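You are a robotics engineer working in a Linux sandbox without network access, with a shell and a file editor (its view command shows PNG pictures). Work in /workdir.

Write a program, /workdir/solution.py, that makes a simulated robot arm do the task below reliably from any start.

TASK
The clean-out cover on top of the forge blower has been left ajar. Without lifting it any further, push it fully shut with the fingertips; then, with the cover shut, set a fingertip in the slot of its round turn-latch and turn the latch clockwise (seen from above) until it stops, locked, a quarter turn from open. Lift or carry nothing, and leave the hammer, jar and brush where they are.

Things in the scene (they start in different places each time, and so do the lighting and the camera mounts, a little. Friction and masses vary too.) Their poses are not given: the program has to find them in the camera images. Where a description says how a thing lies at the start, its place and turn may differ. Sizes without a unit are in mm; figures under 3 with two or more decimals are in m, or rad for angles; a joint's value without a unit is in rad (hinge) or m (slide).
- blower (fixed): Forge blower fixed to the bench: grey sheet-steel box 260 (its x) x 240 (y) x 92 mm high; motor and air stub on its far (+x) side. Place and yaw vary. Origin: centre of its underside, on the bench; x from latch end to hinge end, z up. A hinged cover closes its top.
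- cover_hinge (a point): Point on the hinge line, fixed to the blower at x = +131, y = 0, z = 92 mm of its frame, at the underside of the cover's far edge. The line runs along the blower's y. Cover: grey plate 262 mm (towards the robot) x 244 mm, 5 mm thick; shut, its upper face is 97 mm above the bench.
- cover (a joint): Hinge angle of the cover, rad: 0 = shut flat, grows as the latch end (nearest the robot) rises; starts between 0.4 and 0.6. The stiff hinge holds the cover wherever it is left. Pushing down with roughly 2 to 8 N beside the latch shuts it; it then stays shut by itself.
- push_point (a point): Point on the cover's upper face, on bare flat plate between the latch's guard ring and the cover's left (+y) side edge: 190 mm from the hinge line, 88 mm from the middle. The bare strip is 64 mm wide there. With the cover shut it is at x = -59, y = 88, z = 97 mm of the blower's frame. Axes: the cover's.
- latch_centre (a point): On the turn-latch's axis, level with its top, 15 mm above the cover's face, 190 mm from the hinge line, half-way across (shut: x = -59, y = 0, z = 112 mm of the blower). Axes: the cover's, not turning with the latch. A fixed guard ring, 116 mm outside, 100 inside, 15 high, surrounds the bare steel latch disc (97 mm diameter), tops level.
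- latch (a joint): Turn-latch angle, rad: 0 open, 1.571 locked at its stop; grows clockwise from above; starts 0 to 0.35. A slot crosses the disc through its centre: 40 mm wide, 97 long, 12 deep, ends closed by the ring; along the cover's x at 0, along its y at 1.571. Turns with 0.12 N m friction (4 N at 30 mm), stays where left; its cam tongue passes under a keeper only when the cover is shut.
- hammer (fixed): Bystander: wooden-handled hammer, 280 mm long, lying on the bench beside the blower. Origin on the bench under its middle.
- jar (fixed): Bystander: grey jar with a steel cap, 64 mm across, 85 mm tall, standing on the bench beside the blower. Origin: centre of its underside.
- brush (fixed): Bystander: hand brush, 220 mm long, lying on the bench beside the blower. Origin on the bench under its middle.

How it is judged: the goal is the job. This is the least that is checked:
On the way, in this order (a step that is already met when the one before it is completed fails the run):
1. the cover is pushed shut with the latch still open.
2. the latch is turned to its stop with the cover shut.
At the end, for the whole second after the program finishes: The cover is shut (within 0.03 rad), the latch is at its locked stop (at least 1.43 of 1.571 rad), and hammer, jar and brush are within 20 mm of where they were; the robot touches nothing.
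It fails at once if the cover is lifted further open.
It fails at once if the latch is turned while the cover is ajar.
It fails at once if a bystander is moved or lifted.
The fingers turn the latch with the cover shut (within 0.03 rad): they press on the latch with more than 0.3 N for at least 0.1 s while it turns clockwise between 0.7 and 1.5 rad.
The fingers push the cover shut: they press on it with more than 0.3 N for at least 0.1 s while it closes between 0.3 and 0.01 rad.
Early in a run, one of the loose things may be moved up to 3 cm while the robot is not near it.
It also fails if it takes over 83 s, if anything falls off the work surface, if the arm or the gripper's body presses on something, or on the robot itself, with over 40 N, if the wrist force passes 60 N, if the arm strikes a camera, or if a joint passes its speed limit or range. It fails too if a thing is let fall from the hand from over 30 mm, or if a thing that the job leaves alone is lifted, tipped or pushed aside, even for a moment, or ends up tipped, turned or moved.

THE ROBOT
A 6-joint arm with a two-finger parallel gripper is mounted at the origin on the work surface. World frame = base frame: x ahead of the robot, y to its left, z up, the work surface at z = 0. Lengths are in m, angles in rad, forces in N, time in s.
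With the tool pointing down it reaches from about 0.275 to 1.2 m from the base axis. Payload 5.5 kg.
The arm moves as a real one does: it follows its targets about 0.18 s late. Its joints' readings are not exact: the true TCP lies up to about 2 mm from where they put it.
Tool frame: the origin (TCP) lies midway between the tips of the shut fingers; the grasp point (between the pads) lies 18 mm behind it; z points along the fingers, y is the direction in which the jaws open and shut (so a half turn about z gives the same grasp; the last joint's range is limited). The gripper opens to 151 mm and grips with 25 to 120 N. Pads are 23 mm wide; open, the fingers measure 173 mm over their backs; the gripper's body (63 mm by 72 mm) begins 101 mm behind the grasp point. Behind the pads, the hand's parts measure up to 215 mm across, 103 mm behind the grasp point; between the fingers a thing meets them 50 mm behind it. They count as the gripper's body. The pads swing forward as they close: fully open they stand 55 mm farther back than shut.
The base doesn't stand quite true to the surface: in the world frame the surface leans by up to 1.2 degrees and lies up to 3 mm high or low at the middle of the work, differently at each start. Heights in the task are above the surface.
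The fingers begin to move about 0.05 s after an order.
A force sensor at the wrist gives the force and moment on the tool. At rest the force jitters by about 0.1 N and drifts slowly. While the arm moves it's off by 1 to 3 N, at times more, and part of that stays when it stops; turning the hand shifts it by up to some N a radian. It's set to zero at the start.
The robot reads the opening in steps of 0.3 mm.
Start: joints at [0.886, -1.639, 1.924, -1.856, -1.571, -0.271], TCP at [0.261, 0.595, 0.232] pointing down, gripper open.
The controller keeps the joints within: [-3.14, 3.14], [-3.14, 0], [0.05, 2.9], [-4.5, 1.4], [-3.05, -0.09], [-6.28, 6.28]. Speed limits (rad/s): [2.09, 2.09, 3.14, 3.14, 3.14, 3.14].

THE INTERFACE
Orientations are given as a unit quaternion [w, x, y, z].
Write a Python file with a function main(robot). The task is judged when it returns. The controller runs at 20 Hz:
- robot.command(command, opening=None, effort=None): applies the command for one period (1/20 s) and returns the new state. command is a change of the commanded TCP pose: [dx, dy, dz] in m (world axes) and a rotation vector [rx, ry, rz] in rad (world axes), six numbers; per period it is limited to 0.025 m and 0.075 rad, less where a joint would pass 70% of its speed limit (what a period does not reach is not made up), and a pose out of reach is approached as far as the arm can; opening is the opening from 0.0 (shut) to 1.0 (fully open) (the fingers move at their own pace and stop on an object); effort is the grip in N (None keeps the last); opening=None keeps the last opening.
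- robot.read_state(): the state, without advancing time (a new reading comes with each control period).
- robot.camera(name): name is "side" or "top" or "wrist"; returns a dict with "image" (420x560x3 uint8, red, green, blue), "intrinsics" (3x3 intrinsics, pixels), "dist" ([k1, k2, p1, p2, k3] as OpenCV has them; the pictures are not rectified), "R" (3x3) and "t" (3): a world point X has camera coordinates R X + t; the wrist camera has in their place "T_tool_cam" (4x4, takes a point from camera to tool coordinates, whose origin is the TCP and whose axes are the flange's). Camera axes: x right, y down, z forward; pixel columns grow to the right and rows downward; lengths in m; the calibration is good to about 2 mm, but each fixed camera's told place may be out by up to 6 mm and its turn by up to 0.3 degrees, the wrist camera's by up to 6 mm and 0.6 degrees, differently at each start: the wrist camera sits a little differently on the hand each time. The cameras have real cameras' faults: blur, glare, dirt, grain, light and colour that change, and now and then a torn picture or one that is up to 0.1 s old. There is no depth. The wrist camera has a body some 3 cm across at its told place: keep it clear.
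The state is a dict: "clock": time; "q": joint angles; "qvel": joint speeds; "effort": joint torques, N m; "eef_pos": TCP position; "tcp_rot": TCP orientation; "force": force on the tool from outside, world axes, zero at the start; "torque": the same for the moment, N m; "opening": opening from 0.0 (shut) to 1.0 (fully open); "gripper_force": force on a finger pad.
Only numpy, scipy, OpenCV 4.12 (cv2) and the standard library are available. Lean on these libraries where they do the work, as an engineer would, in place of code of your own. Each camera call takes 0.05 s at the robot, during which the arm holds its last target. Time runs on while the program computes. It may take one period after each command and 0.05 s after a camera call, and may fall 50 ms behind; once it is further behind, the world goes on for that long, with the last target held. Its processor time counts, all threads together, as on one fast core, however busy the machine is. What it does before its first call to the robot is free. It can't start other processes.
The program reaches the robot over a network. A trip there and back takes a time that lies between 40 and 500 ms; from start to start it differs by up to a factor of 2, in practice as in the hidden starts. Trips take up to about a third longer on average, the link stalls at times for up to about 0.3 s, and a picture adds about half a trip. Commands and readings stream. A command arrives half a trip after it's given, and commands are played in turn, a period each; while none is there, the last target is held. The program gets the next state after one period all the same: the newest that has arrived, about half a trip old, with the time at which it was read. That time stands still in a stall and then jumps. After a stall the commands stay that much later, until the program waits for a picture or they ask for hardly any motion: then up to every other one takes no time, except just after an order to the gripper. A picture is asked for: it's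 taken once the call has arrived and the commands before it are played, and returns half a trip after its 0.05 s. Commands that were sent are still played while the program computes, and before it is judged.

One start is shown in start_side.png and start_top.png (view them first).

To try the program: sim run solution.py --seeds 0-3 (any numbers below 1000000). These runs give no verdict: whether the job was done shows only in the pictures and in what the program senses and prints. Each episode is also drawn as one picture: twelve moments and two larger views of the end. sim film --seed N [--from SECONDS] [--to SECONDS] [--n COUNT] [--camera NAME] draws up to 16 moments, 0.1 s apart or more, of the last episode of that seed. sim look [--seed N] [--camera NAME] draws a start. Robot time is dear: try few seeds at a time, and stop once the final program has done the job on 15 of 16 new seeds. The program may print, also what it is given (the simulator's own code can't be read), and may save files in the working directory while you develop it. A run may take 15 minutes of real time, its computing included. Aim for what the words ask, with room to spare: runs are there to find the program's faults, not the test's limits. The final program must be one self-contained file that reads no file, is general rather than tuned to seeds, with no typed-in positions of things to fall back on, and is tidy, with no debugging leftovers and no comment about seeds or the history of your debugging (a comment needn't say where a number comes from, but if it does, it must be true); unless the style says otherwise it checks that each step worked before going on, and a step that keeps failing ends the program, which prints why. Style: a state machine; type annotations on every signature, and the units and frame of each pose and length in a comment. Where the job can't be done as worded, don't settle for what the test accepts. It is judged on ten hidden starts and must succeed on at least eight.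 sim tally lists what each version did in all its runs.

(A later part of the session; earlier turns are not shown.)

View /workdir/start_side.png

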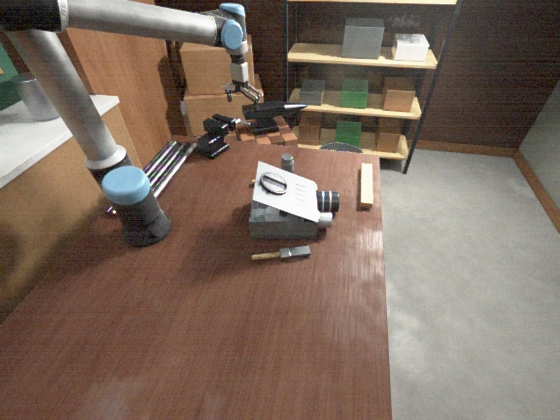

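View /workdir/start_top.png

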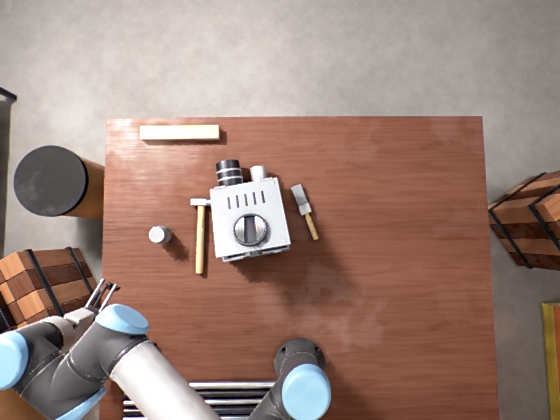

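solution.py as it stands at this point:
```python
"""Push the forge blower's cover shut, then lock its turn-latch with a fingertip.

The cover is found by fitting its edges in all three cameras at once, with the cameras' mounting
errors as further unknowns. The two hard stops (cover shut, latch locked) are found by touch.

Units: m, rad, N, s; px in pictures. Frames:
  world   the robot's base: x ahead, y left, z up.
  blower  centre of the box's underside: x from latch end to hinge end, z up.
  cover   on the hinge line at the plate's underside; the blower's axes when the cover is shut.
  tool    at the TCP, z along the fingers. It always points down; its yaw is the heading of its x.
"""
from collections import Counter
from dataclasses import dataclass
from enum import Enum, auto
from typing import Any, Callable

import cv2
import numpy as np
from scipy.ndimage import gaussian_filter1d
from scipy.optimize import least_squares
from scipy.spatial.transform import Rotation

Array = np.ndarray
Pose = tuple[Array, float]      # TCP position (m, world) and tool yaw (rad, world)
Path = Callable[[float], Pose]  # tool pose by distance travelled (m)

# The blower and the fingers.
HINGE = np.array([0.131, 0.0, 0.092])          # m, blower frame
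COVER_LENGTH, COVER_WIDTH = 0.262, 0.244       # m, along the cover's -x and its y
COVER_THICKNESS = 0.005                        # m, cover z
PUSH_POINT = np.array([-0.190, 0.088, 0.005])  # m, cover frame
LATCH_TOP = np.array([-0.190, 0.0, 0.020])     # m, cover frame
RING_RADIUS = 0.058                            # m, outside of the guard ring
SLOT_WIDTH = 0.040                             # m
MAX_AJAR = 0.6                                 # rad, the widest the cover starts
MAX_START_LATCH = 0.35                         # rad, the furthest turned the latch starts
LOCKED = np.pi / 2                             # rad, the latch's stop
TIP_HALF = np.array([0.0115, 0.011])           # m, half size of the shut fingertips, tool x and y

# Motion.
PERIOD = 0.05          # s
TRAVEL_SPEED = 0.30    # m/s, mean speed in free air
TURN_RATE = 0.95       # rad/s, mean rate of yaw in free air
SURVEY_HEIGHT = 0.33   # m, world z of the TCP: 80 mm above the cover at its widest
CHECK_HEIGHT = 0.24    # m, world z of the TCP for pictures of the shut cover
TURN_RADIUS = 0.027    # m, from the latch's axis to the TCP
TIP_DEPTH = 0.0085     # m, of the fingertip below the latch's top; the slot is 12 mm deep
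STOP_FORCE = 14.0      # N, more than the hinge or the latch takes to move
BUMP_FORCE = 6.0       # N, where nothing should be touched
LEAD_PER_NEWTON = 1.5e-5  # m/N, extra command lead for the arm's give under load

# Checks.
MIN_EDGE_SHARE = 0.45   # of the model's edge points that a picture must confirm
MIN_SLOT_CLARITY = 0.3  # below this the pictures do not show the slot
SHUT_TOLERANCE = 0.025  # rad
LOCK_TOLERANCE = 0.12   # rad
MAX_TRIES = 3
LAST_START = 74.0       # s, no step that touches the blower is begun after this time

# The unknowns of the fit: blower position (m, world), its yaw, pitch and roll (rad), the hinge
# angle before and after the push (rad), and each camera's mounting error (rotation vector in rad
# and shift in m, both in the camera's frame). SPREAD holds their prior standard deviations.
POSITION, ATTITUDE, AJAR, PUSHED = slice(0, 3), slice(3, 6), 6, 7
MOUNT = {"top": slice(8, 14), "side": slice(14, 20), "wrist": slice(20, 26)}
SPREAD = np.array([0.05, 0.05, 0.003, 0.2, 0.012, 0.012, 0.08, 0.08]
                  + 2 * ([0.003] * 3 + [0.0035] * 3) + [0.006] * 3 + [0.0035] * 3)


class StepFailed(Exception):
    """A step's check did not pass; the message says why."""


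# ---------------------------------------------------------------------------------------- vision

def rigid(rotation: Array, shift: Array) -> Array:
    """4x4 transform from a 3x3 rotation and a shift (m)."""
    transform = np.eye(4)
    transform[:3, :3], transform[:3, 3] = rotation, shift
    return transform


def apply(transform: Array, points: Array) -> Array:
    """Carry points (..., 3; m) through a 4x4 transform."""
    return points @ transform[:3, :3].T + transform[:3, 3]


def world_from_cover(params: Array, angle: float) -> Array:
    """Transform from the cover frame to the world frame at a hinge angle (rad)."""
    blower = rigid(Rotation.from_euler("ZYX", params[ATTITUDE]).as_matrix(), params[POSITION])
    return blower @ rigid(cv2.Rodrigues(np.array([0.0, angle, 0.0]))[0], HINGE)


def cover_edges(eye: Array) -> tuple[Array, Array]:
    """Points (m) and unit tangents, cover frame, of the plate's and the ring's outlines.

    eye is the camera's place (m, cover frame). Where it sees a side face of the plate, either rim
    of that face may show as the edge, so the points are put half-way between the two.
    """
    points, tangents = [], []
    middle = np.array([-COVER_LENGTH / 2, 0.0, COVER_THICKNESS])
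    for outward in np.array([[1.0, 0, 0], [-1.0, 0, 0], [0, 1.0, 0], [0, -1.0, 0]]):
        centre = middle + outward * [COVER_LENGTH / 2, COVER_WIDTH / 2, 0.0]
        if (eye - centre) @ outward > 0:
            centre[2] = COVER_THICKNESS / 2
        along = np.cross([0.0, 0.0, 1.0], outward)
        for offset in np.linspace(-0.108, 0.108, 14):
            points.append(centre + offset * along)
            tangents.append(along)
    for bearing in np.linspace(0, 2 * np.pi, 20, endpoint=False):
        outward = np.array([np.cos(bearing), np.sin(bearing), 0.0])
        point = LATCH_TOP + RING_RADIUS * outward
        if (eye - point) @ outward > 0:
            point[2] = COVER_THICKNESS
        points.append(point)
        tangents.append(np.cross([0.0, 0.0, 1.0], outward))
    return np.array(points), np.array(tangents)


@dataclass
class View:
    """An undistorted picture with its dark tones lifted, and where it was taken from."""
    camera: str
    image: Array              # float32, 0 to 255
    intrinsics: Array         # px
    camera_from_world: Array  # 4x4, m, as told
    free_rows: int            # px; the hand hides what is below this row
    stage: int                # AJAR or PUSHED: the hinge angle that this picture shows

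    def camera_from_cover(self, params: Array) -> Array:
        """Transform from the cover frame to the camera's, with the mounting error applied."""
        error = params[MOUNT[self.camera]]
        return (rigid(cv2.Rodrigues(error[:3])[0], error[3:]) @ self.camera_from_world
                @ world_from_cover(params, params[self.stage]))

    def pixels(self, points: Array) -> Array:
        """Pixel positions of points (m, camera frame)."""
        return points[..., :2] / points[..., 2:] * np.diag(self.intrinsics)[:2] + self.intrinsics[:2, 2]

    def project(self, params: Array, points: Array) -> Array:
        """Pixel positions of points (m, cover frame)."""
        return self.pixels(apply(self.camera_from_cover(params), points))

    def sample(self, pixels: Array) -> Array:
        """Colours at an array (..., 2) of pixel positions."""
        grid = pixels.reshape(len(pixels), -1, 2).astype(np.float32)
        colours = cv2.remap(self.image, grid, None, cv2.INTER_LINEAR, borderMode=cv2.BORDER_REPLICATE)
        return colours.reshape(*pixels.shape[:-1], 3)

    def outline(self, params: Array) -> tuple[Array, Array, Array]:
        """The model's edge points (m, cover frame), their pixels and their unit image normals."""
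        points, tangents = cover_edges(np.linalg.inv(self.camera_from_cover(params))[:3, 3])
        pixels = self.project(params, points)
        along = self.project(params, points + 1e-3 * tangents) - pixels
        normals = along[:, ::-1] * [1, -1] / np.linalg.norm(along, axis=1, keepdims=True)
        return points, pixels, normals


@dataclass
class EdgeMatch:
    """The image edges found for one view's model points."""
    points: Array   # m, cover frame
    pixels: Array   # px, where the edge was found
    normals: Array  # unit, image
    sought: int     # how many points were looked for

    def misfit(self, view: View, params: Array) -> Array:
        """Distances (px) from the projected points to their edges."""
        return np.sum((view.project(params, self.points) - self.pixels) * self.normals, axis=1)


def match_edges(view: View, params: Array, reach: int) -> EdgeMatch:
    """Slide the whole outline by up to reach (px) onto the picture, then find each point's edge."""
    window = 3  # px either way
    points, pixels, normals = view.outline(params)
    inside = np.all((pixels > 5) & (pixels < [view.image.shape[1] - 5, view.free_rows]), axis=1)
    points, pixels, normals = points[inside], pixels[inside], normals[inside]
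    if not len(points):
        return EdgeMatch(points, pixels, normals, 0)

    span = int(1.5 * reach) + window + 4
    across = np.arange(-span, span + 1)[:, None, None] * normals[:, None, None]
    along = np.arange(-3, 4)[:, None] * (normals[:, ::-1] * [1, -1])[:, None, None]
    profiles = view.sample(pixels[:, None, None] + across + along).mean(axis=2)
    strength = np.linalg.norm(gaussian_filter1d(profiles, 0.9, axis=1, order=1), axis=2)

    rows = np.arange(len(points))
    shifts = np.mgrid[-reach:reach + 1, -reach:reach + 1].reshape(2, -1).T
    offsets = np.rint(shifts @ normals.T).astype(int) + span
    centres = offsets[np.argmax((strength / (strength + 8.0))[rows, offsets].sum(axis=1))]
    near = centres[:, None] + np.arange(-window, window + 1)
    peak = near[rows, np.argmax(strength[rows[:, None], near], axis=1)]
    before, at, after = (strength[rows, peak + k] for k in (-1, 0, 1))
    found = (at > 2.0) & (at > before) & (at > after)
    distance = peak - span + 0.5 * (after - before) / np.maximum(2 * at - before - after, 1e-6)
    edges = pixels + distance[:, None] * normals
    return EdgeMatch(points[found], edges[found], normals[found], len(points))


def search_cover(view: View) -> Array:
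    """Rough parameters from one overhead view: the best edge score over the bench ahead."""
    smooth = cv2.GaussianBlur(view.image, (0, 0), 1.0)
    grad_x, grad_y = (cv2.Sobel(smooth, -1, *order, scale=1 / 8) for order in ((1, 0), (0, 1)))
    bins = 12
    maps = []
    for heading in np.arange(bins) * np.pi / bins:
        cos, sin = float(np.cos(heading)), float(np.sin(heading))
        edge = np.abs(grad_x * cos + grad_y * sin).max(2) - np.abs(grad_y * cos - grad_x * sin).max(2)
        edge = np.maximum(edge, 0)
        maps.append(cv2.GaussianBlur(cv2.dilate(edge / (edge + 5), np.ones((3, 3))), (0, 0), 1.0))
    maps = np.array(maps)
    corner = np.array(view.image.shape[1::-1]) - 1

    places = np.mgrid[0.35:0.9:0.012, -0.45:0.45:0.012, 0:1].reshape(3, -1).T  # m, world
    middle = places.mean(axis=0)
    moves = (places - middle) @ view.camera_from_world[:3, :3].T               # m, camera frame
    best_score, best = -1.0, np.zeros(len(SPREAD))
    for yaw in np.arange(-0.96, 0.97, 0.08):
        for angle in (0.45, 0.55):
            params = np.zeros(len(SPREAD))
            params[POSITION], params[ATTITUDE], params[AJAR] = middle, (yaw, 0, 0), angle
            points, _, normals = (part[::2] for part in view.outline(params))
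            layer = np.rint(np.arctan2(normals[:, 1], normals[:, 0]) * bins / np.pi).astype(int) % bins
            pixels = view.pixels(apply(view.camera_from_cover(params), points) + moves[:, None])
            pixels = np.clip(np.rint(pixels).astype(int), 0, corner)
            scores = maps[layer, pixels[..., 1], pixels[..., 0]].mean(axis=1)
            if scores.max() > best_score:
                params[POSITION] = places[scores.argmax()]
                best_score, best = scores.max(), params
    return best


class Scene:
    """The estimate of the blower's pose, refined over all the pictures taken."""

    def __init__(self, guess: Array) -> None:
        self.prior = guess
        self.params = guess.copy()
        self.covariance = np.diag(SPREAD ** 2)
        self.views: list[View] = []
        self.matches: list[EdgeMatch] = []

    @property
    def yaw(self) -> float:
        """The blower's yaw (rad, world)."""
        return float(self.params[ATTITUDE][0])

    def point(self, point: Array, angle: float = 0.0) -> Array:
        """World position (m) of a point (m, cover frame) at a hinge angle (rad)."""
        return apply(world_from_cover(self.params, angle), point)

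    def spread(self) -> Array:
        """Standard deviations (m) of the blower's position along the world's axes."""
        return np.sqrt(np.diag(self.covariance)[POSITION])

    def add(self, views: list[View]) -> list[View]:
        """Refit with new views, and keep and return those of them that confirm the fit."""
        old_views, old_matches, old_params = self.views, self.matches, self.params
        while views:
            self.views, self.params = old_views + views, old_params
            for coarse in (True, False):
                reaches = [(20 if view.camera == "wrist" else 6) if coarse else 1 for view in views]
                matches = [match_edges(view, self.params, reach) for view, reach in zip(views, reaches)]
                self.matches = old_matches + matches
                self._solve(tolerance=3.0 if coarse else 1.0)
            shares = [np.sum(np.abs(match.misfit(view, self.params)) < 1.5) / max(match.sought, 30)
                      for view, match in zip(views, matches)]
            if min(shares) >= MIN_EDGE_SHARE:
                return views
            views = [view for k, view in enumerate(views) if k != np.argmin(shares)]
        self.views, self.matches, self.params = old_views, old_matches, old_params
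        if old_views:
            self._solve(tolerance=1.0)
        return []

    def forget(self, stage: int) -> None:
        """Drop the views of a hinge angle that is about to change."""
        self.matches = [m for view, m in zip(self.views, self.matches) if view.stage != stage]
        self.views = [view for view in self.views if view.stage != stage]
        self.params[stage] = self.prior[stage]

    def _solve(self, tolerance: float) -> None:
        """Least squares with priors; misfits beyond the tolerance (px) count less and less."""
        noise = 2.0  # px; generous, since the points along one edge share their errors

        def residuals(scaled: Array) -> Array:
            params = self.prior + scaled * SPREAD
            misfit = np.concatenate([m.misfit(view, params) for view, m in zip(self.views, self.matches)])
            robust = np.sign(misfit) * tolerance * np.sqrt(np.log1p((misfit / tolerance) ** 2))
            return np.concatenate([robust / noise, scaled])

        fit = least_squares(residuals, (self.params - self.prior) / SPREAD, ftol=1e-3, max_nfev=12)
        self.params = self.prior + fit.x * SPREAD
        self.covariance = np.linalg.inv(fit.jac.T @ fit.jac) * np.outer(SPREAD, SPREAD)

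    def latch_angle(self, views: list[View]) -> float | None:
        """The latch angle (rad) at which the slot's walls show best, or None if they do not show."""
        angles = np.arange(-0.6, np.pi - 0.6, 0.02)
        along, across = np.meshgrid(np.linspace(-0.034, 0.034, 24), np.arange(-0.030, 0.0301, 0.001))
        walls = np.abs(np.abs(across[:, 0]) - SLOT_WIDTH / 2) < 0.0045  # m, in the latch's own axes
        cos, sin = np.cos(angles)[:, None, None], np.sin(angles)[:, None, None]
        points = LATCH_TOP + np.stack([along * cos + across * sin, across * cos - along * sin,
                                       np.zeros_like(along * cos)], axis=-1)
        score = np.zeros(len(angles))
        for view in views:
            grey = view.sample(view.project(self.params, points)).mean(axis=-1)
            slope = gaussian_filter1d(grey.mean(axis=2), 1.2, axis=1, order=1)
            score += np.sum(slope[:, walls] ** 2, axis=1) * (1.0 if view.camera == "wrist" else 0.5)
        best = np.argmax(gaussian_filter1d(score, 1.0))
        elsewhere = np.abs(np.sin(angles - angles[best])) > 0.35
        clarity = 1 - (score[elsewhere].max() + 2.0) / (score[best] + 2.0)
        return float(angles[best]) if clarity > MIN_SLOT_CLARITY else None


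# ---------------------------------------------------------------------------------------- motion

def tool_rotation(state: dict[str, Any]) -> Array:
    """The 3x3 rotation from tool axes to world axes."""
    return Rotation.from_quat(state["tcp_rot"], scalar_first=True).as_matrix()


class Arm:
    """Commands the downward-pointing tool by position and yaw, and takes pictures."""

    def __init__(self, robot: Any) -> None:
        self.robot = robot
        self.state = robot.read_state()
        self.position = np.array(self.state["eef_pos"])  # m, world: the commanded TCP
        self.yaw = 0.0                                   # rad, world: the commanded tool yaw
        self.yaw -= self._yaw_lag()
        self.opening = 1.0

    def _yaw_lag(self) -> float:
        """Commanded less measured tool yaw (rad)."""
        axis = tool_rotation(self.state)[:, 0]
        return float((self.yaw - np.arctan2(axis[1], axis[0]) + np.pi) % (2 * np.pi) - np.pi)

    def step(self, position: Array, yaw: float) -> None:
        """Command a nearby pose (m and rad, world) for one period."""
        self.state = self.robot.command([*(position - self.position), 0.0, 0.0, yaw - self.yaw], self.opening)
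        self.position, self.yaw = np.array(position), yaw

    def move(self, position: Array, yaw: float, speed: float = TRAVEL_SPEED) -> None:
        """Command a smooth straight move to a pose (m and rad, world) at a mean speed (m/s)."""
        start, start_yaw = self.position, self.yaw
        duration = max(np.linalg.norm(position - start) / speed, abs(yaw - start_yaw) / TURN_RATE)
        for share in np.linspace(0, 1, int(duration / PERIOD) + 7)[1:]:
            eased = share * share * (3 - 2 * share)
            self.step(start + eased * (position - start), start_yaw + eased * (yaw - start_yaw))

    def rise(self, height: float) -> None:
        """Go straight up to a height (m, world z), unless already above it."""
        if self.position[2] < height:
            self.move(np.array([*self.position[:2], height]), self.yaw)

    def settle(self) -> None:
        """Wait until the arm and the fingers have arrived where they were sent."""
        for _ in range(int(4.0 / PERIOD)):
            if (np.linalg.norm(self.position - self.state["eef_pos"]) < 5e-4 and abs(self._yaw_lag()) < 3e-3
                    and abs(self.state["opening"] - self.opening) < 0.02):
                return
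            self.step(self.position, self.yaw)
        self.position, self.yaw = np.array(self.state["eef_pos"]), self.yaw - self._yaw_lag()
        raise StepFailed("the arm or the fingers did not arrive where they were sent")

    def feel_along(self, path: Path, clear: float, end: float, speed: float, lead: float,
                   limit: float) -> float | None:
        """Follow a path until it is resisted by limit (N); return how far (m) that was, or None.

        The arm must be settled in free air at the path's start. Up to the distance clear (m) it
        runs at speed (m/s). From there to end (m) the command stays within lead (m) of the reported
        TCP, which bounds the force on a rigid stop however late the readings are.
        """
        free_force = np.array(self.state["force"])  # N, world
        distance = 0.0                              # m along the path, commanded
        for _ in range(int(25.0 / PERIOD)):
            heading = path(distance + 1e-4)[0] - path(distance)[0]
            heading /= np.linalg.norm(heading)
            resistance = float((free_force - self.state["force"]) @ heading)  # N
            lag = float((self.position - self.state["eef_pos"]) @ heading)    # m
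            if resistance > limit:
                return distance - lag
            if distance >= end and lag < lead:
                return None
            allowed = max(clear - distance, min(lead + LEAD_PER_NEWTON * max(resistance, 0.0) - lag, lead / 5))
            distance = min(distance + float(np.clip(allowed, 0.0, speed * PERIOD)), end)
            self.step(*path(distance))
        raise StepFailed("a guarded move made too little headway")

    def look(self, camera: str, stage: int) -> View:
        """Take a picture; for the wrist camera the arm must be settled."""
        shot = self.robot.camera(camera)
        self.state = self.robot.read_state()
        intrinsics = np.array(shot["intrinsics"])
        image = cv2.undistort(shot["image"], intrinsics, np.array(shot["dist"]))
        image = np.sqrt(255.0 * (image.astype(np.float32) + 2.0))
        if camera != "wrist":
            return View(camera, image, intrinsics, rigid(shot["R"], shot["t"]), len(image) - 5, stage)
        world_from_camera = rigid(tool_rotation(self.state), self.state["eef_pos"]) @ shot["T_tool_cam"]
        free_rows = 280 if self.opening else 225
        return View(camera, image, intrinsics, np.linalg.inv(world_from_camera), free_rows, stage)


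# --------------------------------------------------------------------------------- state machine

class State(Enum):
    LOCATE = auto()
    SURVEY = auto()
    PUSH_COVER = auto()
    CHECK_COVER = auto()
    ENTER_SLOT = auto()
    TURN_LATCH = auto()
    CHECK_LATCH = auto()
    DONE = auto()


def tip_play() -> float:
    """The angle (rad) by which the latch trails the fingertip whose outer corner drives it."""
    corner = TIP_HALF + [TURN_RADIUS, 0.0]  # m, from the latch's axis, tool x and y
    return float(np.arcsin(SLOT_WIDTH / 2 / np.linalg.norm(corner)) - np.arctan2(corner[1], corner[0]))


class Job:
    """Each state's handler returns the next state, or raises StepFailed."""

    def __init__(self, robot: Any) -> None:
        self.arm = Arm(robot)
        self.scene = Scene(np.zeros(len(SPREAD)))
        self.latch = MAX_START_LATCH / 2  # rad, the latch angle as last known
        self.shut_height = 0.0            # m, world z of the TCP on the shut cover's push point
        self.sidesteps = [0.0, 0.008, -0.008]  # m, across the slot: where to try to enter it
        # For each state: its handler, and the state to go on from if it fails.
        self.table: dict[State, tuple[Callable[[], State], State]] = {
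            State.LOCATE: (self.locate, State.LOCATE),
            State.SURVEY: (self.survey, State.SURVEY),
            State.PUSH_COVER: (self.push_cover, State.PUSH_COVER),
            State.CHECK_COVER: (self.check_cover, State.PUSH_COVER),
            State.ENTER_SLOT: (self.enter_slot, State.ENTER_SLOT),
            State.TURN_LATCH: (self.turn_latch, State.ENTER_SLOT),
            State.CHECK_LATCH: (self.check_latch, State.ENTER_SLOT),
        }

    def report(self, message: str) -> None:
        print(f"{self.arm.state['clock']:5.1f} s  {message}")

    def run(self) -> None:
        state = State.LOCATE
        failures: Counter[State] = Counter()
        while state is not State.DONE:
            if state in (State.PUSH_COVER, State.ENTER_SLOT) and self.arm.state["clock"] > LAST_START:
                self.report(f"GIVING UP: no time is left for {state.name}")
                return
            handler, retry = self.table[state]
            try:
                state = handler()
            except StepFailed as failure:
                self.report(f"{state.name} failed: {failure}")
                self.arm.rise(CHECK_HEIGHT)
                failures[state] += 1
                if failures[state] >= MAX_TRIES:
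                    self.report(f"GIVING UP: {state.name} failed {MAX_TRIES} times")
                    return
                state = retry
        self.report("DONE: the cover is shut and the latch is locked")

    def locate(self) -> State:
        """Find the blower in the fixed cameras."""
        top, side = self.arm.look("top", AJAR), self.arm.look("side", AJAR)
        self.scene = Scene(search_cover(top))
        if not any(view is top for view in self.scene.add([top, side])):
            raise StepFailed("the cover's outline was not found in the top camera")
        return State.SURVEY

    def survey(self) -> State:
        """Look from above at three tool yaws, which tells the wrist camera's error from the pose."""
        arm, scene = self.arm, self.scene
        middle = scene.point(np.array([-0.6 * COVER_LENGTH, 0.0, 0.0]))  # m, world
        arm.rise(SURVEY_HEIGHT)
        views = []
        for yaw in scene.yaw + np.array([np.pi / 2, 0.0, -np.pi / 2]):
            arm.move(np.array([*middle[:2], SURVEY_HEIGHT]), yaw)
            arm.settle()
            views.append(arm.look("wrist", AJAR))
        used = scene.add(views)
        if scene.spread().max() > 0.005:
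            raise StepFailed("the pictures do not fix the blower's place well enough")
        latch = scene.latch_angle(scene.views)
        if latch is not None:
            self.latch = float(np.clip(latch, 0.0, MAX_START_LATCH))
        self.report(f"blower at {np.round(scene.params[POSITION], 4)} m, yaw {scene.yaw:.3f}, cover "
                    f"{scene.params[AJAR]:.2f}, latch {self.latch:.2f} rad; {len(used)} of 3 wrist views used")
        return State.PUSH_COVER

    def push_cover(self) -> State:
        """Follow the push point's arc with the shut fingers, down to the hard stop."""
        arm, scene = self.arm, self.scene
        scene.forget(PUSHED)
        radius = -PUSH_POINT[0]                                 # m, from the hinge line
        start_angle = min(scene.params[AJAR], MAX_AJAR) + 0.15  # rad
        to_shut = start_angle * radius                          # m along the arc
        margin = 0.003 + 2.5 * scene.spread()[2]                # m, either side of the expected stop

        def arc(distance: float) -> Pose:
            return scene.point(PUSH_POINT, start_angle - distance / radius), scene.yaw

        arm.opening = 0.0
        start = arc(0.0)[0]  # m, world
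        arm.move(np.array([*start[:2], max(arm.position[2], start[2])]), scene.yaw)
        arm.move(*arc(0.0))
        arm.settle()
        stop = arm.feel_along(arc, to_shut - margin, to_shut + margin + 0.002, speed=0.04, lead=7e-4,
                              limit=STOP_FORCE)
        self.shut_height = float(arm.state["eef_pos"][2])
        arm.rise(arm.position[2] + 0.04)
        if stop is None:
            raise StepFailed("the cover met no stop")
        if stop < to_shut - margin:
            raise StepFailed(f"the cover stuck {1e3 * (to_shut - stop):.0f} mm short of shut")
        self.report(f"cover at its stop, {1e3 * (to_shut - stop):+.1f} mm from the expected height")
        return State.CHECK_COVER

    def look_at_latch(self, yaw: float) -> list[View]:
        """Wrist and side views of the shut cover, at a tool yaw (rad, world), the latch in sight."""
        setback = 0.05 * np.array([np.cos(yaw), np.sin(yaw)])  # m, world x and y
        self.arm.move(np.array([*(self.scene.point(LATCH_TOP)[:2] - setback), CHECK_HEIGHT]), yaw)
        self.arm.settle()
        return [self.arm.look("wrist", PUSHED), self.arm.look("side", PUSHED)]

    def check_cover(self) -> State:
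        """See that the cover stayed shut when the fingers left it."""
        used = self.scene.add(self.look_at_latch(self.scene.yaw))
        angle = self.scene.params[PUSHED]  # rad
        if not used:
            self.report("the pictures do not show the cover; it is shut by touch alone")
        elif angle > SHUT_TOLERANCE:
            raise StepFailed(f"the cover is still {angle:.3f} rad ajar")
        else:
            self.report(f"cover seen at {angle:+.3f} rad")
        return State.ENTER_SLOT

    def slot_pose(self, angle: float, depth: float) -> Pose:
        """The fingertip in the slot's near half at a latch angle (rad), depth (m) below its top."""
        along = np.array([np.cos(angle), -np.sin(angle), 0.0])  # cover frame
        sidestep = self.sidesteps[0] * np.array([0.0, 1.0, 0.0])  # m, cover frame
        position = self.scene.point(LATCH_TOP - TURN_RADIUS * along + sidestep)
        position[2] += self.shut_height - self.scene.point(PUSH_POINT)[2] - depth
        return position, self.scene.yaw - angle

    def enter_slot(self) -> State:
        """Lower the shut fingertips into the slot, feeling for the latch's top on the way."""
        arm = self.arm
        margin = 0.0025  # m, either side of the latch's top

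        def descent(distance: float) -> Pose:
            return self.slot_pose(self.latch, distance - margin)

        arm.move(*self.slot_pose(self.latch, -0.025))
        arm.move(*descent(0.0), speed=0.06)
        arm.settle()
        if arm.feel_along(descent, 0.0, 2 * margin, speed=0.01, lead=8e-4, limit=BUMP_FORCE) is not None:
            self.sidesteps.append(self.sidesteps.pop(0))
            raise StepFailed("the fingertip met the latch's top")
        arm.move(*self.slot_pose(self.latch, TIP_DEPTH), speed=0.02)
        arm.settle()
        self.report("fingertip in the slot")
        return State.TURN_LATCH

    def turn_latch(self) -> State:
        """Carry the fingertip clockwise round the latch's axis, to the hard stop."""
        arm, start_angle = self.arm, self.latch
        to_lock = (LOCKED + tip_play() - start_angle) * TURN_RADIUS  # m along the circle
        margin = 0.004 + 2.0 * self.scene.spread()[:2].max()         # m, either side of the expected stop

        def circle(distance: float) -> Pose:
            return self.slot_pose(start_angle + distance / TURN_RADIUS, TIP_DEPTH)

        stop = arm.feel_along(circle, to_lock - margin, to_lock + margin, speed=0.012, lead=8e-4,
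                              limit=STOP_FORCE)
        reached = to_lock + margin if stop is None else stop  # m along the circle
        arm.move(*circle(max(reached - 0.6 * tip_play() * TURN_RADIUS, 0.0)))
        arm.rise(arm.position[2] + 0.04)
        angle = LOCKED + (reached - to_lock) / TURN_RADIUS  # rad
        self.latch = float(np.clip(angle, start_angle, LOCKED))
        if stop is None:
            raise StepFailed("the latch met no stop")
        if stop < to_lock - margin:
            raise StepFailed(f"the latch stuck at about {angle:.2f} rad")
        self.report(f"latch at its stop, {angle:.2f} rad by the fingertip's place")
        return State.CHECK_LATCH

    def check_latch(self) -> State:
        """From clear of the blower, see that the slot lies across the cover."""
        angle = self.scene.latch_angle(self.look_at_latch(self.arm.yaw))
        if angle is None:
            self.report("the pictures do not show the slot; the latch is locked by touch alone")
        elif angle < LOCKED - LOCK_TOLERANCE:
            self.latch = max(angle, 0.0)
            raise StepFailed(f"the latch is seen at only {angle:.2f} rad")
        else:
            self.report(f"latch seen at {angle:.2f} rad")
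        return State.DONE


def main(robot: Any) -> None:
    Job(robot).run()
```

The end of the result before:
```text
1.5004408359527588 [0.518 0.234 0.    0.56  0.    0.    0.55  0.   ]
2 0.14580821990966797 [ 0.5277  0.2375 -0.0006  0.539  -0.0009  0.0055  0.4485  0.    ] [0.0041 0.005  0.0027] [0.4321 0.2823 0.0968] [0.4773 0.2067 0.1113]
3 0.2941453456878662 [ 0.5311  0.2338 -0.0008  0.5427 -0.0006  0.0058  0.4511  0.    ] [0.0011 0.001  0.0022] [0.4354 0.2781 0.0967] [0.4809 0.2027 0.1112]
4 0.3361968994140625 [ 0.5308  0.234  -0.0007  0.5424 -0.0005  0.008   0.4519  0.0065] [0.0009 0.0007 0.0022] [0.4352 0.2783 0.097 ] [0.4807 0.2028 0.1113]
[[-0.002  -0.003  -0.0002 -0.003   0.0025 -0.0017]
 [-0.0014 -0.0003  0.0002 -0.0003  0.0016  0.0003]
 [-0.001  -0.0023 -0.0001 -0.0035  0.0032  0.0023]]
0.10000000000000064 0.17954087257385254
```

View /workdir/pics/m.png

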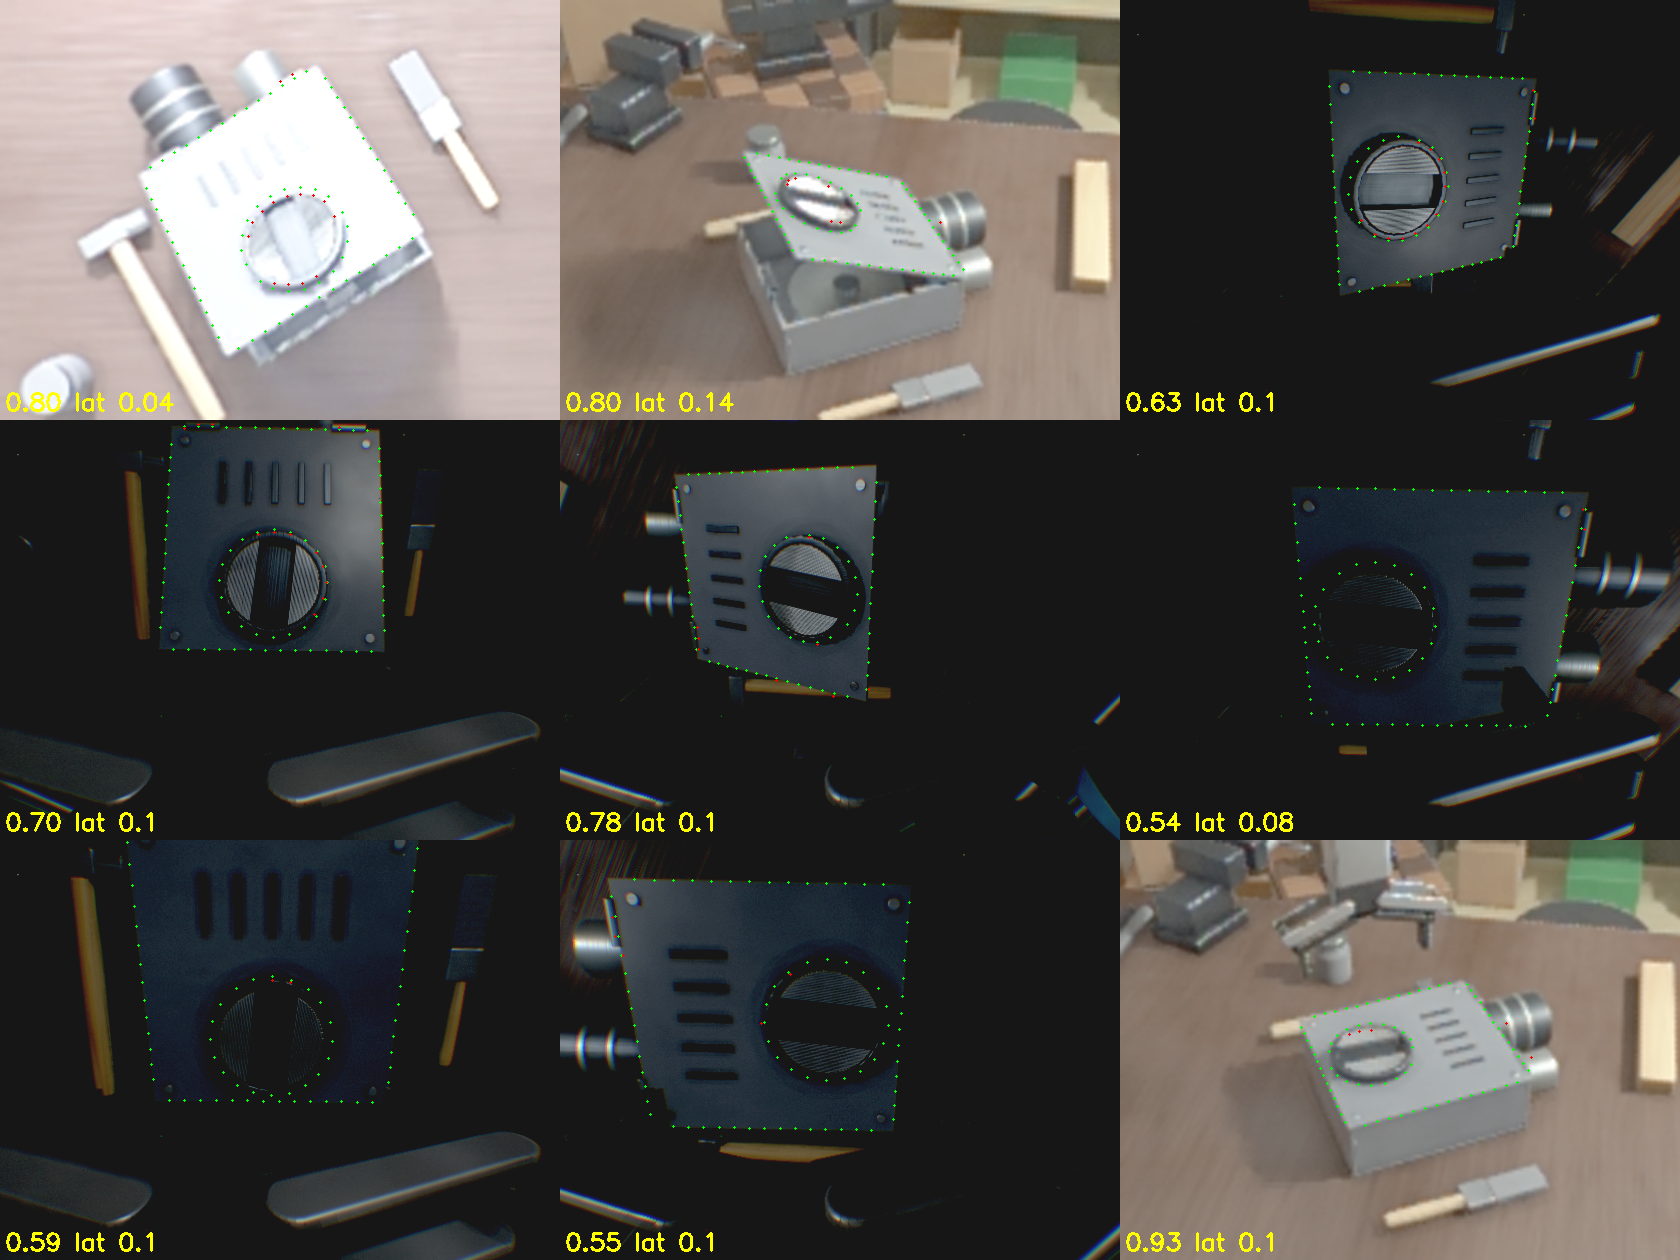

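```bash
cd /workdir; python3 - <<'E'
s=open('solution.py').read()
s=s.replace("found = (at > 2.0) & (at > before)","found = (at > 1.0 + 2.0 * np.median(strength)) & (at > before)")
s=s.replace("span = int(1.5 * reach) + window + 4","span = int(1.5 * reach) + window + 10")
s=s.replace("MIN_EDGE_SHARE = 0.45 ","MIN_EDGE_SHARE = 0.40 ")
open('solution.py','w').write(s)
E
cat > dev/rec_tail.py <<'E'

import pickle as _p, time as _t
class _Rec:
    def __init__(s,r): s.r=r; s.f=open('/workdir/data/run_%d.pkl'%int(_t.time()*1000),'wb'); s.p=np.array(r.read_state()['eef_pos']); print(s.f.name)
    def w(s,x): _p.dump(x,s.f); s.f.flush()
    def read_state(s): return s.r.read_state()
    def command(s,c,o=None):
        st=s.r.command(c,o); s.p=s.p+c[:3]; s.w(('cmd',s.p,st)); return st
    def camera(s,n):
        c=s.r.camera(n); s.w(('pic',dict(c,name=n,state=s.r.read_state()))); return c
def main(robot): Job(_Rec(robot)).run()
E
python3 dev/offline.py; cat solution.py dev/rec_tail.py > dev/rec.py; sim run dev/rec.py --seeds 2
```

```text
1.9597868919372559 [0.518 0.234 0.    0.56  0.    0.    0.55  0.   ]
2 0.16063666343688965 [ 0.5279  0.2374 -0.0006  0.54   -0.0009  0.0056  0.4489  0.    ] [0.0041 0.005  0.0027] [0.4322 0.2821 0.0968] [0.4775 0.2065 0.1113]
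3 0.3069040775299072 [ 0.5311  0.2338 -0.0008  0.5428 -0.0005  0.0059  0.451  -0.    ] [0.0011 0.001  0.0022] [0.4354 0.2781 0.0967] [0.4809 0.2027 0.1112]
4 0.3891456127166748 [ 0.5308  0.2341 -0.0007  0.5425 -0.0005  0.0081  0.4519  0.0065] [0.0009 0.0007 0.0022] [0.4352 0.2783 0.097 ] [0.4807 0.2028 0.1112]
[[-0.0019 -0.003  -0.0002 -0.003   0.0024 -0.0016]
 [-0.0014 -0.0003  0.0002 -0.0003  0.0016  0.0002]
 [-0.001  -0.0023 -0.     -0.0035  0.0032  0.0023]]
0.10000000000000064 0.19949841499328613
seed 2: ran (82.55 s, 1.61 s of it while the program computed)
  peaks (forces smoothed over 0.04 s; joint_speed as a share of its limit): {'wrist_N': 18.3, 'joint_speed': 0.4}
  printed:
    /workdir/data/run_1799216466302.pkl
     13.4 s  blower at [5.88e-01 3.84e-02 5.00e-04] m, yaw -0.051, cover 0.53, latch 0.14 rad; 3 of 3 wrist views used
     37.5 s  cover at its stop, -0.2 mm from the expected height
     40.6 s  cover seen at -0.005 rad
     47.9 s  fingertip in the slot
     72.9 s  TURN_LATCH failed: a guarded move made too little headway
     80.1 s  ENTER_SLOT failed: the fingertip met the latch's top
     80.8 s  GIVING UP: no time is left for ENTER_SLOT
seed 2 drawn, picture: /workdir/pics/film_5_2.png
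1 run
```

```bash
cd /workdir; cat > dev/log.py <<'E'
import pickle,glob,sys,numpy as np
def load(f):
    out=[];h=open(f,'rb')
    while True:
        try:out.append(pickle.load(h))
        except EOFError:return out
if __name__=='__main__':
    np.set_printoptions(suppress=True)
    L=load(sorted(glob.glob('data/run_*'))[int(sys.argv[1])]);a,b,n=map(float,sys.argv[2:5])
    for i,e in enumerate(L):
        if e[0]=='cmd' and a<e[2]['clock']<b and i%n==0:
            s=e[2];print(round(s['clock'],2),np.round(e[1]*1e3,1),np.round((s['eef_pos']-e[1])*1e3,2),np.round(s['force'],1),np.round(s['torque'],2))
E
python3 dev/log.py -1 15 75 14
```

View /workdir/pics/film_5_2.png

```text
15.6 [578.1 124.7 330. ] [ -3.34 -25.64   0.  ] [-1.1 -0.8  0.6] [ 0.01 -0.01 -0.  ]
16.32 [578.1 124.9 216.2] [  0.26  -0.37 109.36] [-0.3 -0.2  2.1] [-0.   -0.01 -0.01]
16.99 [578.1 124.9 216.2] [-0.18  0.01  2.13] [ 0.  -0.5 -0.7] [-0.01 -0.01 -0.  ]
17.71 [563.8 125.8 196.9] [13.51 -0.89 18.3 ] [ 0.1 -1.   0.1] [-0.01 -0.04  0.01]
18.43 [550.4 126.8 172.4] [11.59 -0.81 21.27] [ 1.6 -0.   3.2] [-0.01 -0.62 -0.01]
18.97 [540.7 127.5 146.2] [11.56 -0.89 29.41] [2.8 0.3 1.6] [ 0.01 -1.18 -0.  ]
19.81 [535.  128.1 118.8] [ 6.96 -0.66 30.02] [2.2 0.  2. ] [ 0.04 -1.   -0.01]
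20.52 [533.8 128.3 106.8] [ 2.03 -0.2  14.33] [1.2 0.1 1.9] [ 0.2  -0.78 -0.01]
21.22 [533.8 128.3 106.5] [ 0.41 -0.    0.69] [1.  0.8 2.3] [ 0.17 -0.51 -0.01]
21.93 [533.7 128.3 106.1] [0.41 0.   0.69] [1.  0.3 2.2] [ 0.19 -0.52 -0.02]
22.63 [533.7 128.3 105.7] [0.41 0.   0.7 ] [0.9 0.3 2.3] [ 0.18 -0.51 -0.01]
23.32 [533.7 128.3 105.2] [0.41 0.   0.7 ] [1.  0.1 2.3] [ 0.19 -0.52 -0.02]
24.01 [533.6 128.3 104.8] [0.41 0.   0.7 ] [0.8 0.2 2.5] [ 0.18 -0.51 -0.02]
24.72 [533.6 128.3 104.4] [0.41 0.01 0.69] [1.1 0.  2.6] [ 0.19 -0.53 -0.02]
25.43 [533.6 128.3 104. ] [0.41 0.01 0.7 ] [ 0.9 -0.   2.5] [ 0.2  -0.52 -0.02]
26.12 [533.6 128.3 103.5] [0.41 0.   0.7 ] [ 1.1 -0.1  2.7] [ 0.2  -0.52 -0.01]
26.81 [533.6 128.3 103.1] [0.41 0.01 0.69] [ 0.6 -0.2  2.6] [ 0.2  -0.53 -0.02]
27.53 [533.5 128.3 102.7] [0.41 0.01 0.69] [ 0.8 -0.5  2.3] [ 0.21 -0.52 -0.02]
28.21 [533.5 128.3 102.3] [0.41 0.01 0.69] [ 1.  -0.1  2.5] [ 0.21 -0.52 -0.02]
28.93 [533.5 128.3 101.8] [0.41 0.01 0.69] [1.3 0.3 2.5] [ 0.21 -0.53 -0.02]
29.63 [533.5 128.3 101.4] [0.41 0.01 0.7 ] [0.9 0.1 2.4] [ 0.21 -0.53 -0.02]
30.33 [533.5 128.3 100.9] [0.41 0.01 0.69] [ 0.9 -0.2  2.7] [ 0.21 -0.52 -0.02]
31.0 [533.4 128.3 100.5] [0.41 0.01 0.71] [1.1 0.1 2.5] [ 0.22 -0.54 -0.02]
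31.73 [533.4 128.3 100.1] [0.41 0.02 0.7 ] [0.9 0.3 2.5] [ 0.22 -0.54 -0.02]
32.42 [533.4 128.3  99.7] [0.42 0.01 0.7 ] [1.1 0.4 2.5] [ 0.24 -0.53 -0.02]
33.11 [533.4 128.4  99.3] [0.42 0.01 0.71] [0.9 0.5 2.8] [ 0.24 -0.54 -0.02]
33.83 [533.4 128.4  98.9] [0.42 0.01 0.69] [0.9 0.6 2.7] [ 0.24 -0.54 -0.02]
34.47 [533.4 128.4  98.4] [0.42 0.01 0.73] [1.1 0.3 2.5] [ 0.24 -0.54 -0.01]
35.18 [533.4 128.4  98. ] [0.42 0.02 0.72] [0.8 0.4 2.1] [ 0.25 -0.53 -0.01]
35.88 [533.4 128.4  97.6] [0.41 0.02 0.7 ] [1.2 0.2 2.5] [ 0.25 -0.52 -0.01]
36.63 [533.4 128.4  97.3] [0.48 0.05 0.81] [-2.9  0.7  9.3] [0.46 0.96 0.01]
37.33 [533.4 128.4 109.8] [  0.53   0.07 -11.78] [-6.3  1.  15.1] [0.56 2.34 0.01]
38.03 [498.1  73.  203.8] [ 35.62  55.37 -83.26] [-0.4 -0.7  1. ] [-0.   -0.01 -0.  ]
38.69 [478.9  42.9 240. ] [ 28.37  43.17 -52.42] [-0.6 -0.2 -0.7] [ 0.   -0.03 -0.01]
41.48 [502.3  45.3 136.8] [-20.37  -2.17  91.23] [-0.2 -0.1  0.8] [-0.01  0.06 -0.  ]
42.18 [502.3  45.3 114.7] [-0.18 -0.03 19.72] [0.1 0.1 0.2] [-0.   -0.02 -0.01]
42.88 [502.3  45.3 114.3] [-0.01  0.    0.43] [-0.2 -0.5 -0.1] [-0.01 -0.02 -0.  ]
43.58 [502.3  45.3 113.4] [ 0.  -0.   0.7] [-0.5 -0.3  0.2] [-0.01 -0.02 -0.02]
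44.28 [502.3  45.3 112.5] [0.   0.   0.75] [-0.3 -0.1  0.2] [-0.01 -0.02 -0.01]
44.96 [502.3  45.3 111.7] [-0.    0.    0.76] [-0.6 -0.1  0.1] [-0.   -0.02 -0.01]
45.67 [502.3  45.3 110.9] [ 0.   -0.    0.76] [-0.5 -0.3 -0. ] [-0.01 -0.01  0.  ]
46.38 [502.3  45.3 110. ] [0.   0.   0.75] [-0.2 -0.2  0.1] [-0.01 -0.01 -0.  ]
47.08 [502.3  45.3 105.9] [ 0. -0.  4.] [-0.2 -0.3  0. ] [-0.01 -0.01  0.  ]
47.78 [502.3  45.3 103.7] [-0.01  0.    1.38] [-0.7  0.1  0.2] [-0.01 -0.01 -0.01]
48.42 [504.4  51.5 103.7] [-2.   -6.22 -0.06] [-0.2 -0.2  0.3] [-0.03 -0.01 -0.  ]
49.16 [509.   58.5 103.8] [-4.36 -6.22 -0.14] [-2.9 -2.2  0.9] [-0.93  0.88  0.04]
49.84 [515.6  63.7 103.9] [-6.19 -4.88 -0.1 ] [-3.1 -2.4  1.7] [-0.89  0.96  0.03]
50.55 [523.4  66.6 103.9] [-7.43 -2.91 -0.04] [-3.8 -3.   2. ] [-1.11  1.06  0.01]
51.26 [530.6  67.1 103.9] [-6.83 -0.73 -0.03] [-4.6 -3.2  2.4] [-1.46  1.42  0.01]
51.98 [531.1  67.1 103.9] [-0.84 -0.28 -0.09] [-5.4 -3.6  3.1] [-1.51  1.82  0.  ]
52.65 [531.6  67.1 103.9] [-0.89 -0.26 -0.1 ] [-5.8 -3.9  3. ] [-1.52  1.88  0.  ]
53.36 [532.2  67.  103.9] [-0.89 -0.25 -0.1 ] [-5.9 -3.9  2.9] [-1.54  1.92  0.  ]
54.06 [532.7  66.9 103.9] [-0.88 -0.23 -0.12] [-6.  -3.4  3.1] [-1.47  1.95  0.01]
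54.78 [533.2  66.8 103.9] [-0.87 -0.22 -0.13] [-6.1 -3.6  2.8] [-1.48  1.99  0.  ]
55.48 [533.8  66.8 103.9] [-0.87 -0.22 -0.13] [-5.8 -3.3  2.8] [-1.48  2.04 -0.  ]
56.18 [534.3  66.7 103.9] [-0.87 -0.19 -0.15] [-5.9 -3.5  3.2] [-1.42  2.07  0.  ]
56.87 [534.8  66.5 103.9] [-0.89 -0.17 -0.15] [-5.9 -3.4  2.7] [-1.42  2.11  0.  ]
57.57 [535.4  66.4 103.9] [-0.92 -0.16 -0.16] [-6.3 -3.3  3. ] [-1.37  2.14  0.  ]
58.26 [535.8  66.3 103.9] [-0.91 -0.15 -0.17] [-6.6 -3.2  2.8] [-1.38  2.19  0.  ]
58.96 [536.3  66.1 103.9] [-0.93 -0.13 -0.19] [-6.7 -3.   2.8] [-1.32  2.2  -0.  ]
59.68 [536.8  66.  103.9] [-0.91 -0.12 -0.21] [-6.4 -3.3  2.7] [-1.32  2.24  0.  ]
60.33 [537.2  65.9 103.9] [-0.93 -0.11 -0.21] [-7.1 -3.   3. ] [-1.31  2.28  0.01]
61.08 [537.6  65.7 103.9] [-0.95 -0.05 -0.27] [-8.6 -2.1  4. ] [-0.92  3.02  0.03]
61.78 [537.8  65.7 103.9] [-0.98  0.04 -0.36] [-11.3  -0.6   6.4] [-0.32  4.06  0.04]
62.46 [537.8  65.7 103.9] [-0.99  0.07 -0.39] [-12.2   0.1   7.1] [-0.07  4.47  0.06]
63.18 [537.9  65.7 103.9] [-0.99  0.08 -0.41] [-12.7   0.3   7.5] [0.03 4.65 0.07]
63.87 [537.9  65.7 103.9] [-1.    0.09 -0.41] [-12.9   0.4   7.9] [0.06 4.71 0.07]
64.58 [537.9  65.7 103.9] [-1.    0.1  -0.42] [-13.    0.4   7.9] [0.09 4.74 0.07]
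65.28 [537.9  65.7 103.9] [-1.    0.1  -0.42] [-13.    0.5   7.8] [0.1  4.75 0.07]
65.93 [537.9  65.7 103.9] [-1.    0.1  -0.41] [-13.    0.4   7.7] [0.08 4.75 0.07]
66.67 [537.9  65.7 103.9] [-1.01  0.1  -0.42] [-12.7   0.6   7.8] [0.09 4.76 0.07]
67.38 [537.9  65.7 103.9] [-1.01  0.1  -0.42] [-12.9   0.7   7.7] [0.1  4.76 0.07]
68.08 [537.9  65.7 103.9] [-1.01  0.1  -0.42] [-13.    0.6   7.8] [0.1  4.77 0.07]
68.78 [537.9  65.7 103.9] [-1.01  0.1  -0.42] [-13.    0.5   7.5] [0.1  4.76 0.07]
69.48 [537.9  65.7 103.9] [-1.01  0.11 -0.42] [-13.2   0.5   7.7] [0.1  4.77 0.07]
70.13 [537.9  65.7 103.9] [-1.01  0.1  -0.42] [-13.    0.6   7.8] [0.11 4.77 0.07]
70.84 [537.9  65.7 103.9] [-1.01  0.1  -0.42] [-12.8   0.4   7.9] [0.1  4.77 0.07]
71.58 [537.9  65.7 103.9] [-1.01  0.1  -0.42] [-13.1   0.6   7.9] [0.11 4.78 0.07]
72.28 [537.9  65.7 103.9] [-1.01  0.1  -0.42] [-12.9   0.4   8.2] [0.11 4.79 0.07]
72.97 [537.9  65.7 105.7] [-1.01  0.1  -2.15] [-13.1   0.6   8. ] [0.11 4.77 0.08]
73.66 [537.9  65.7 240. ] [  -0.6     0.11 -122.12] [-0.3  0.7 -1.6] [-0.03 -0.07 -0.  ]
74.37 [528.7  60.4 213.3] [ 9.19  5.03 24.18] [-0.3  0.6 -0.1] [-0.   -0.03 -0.  ]
```

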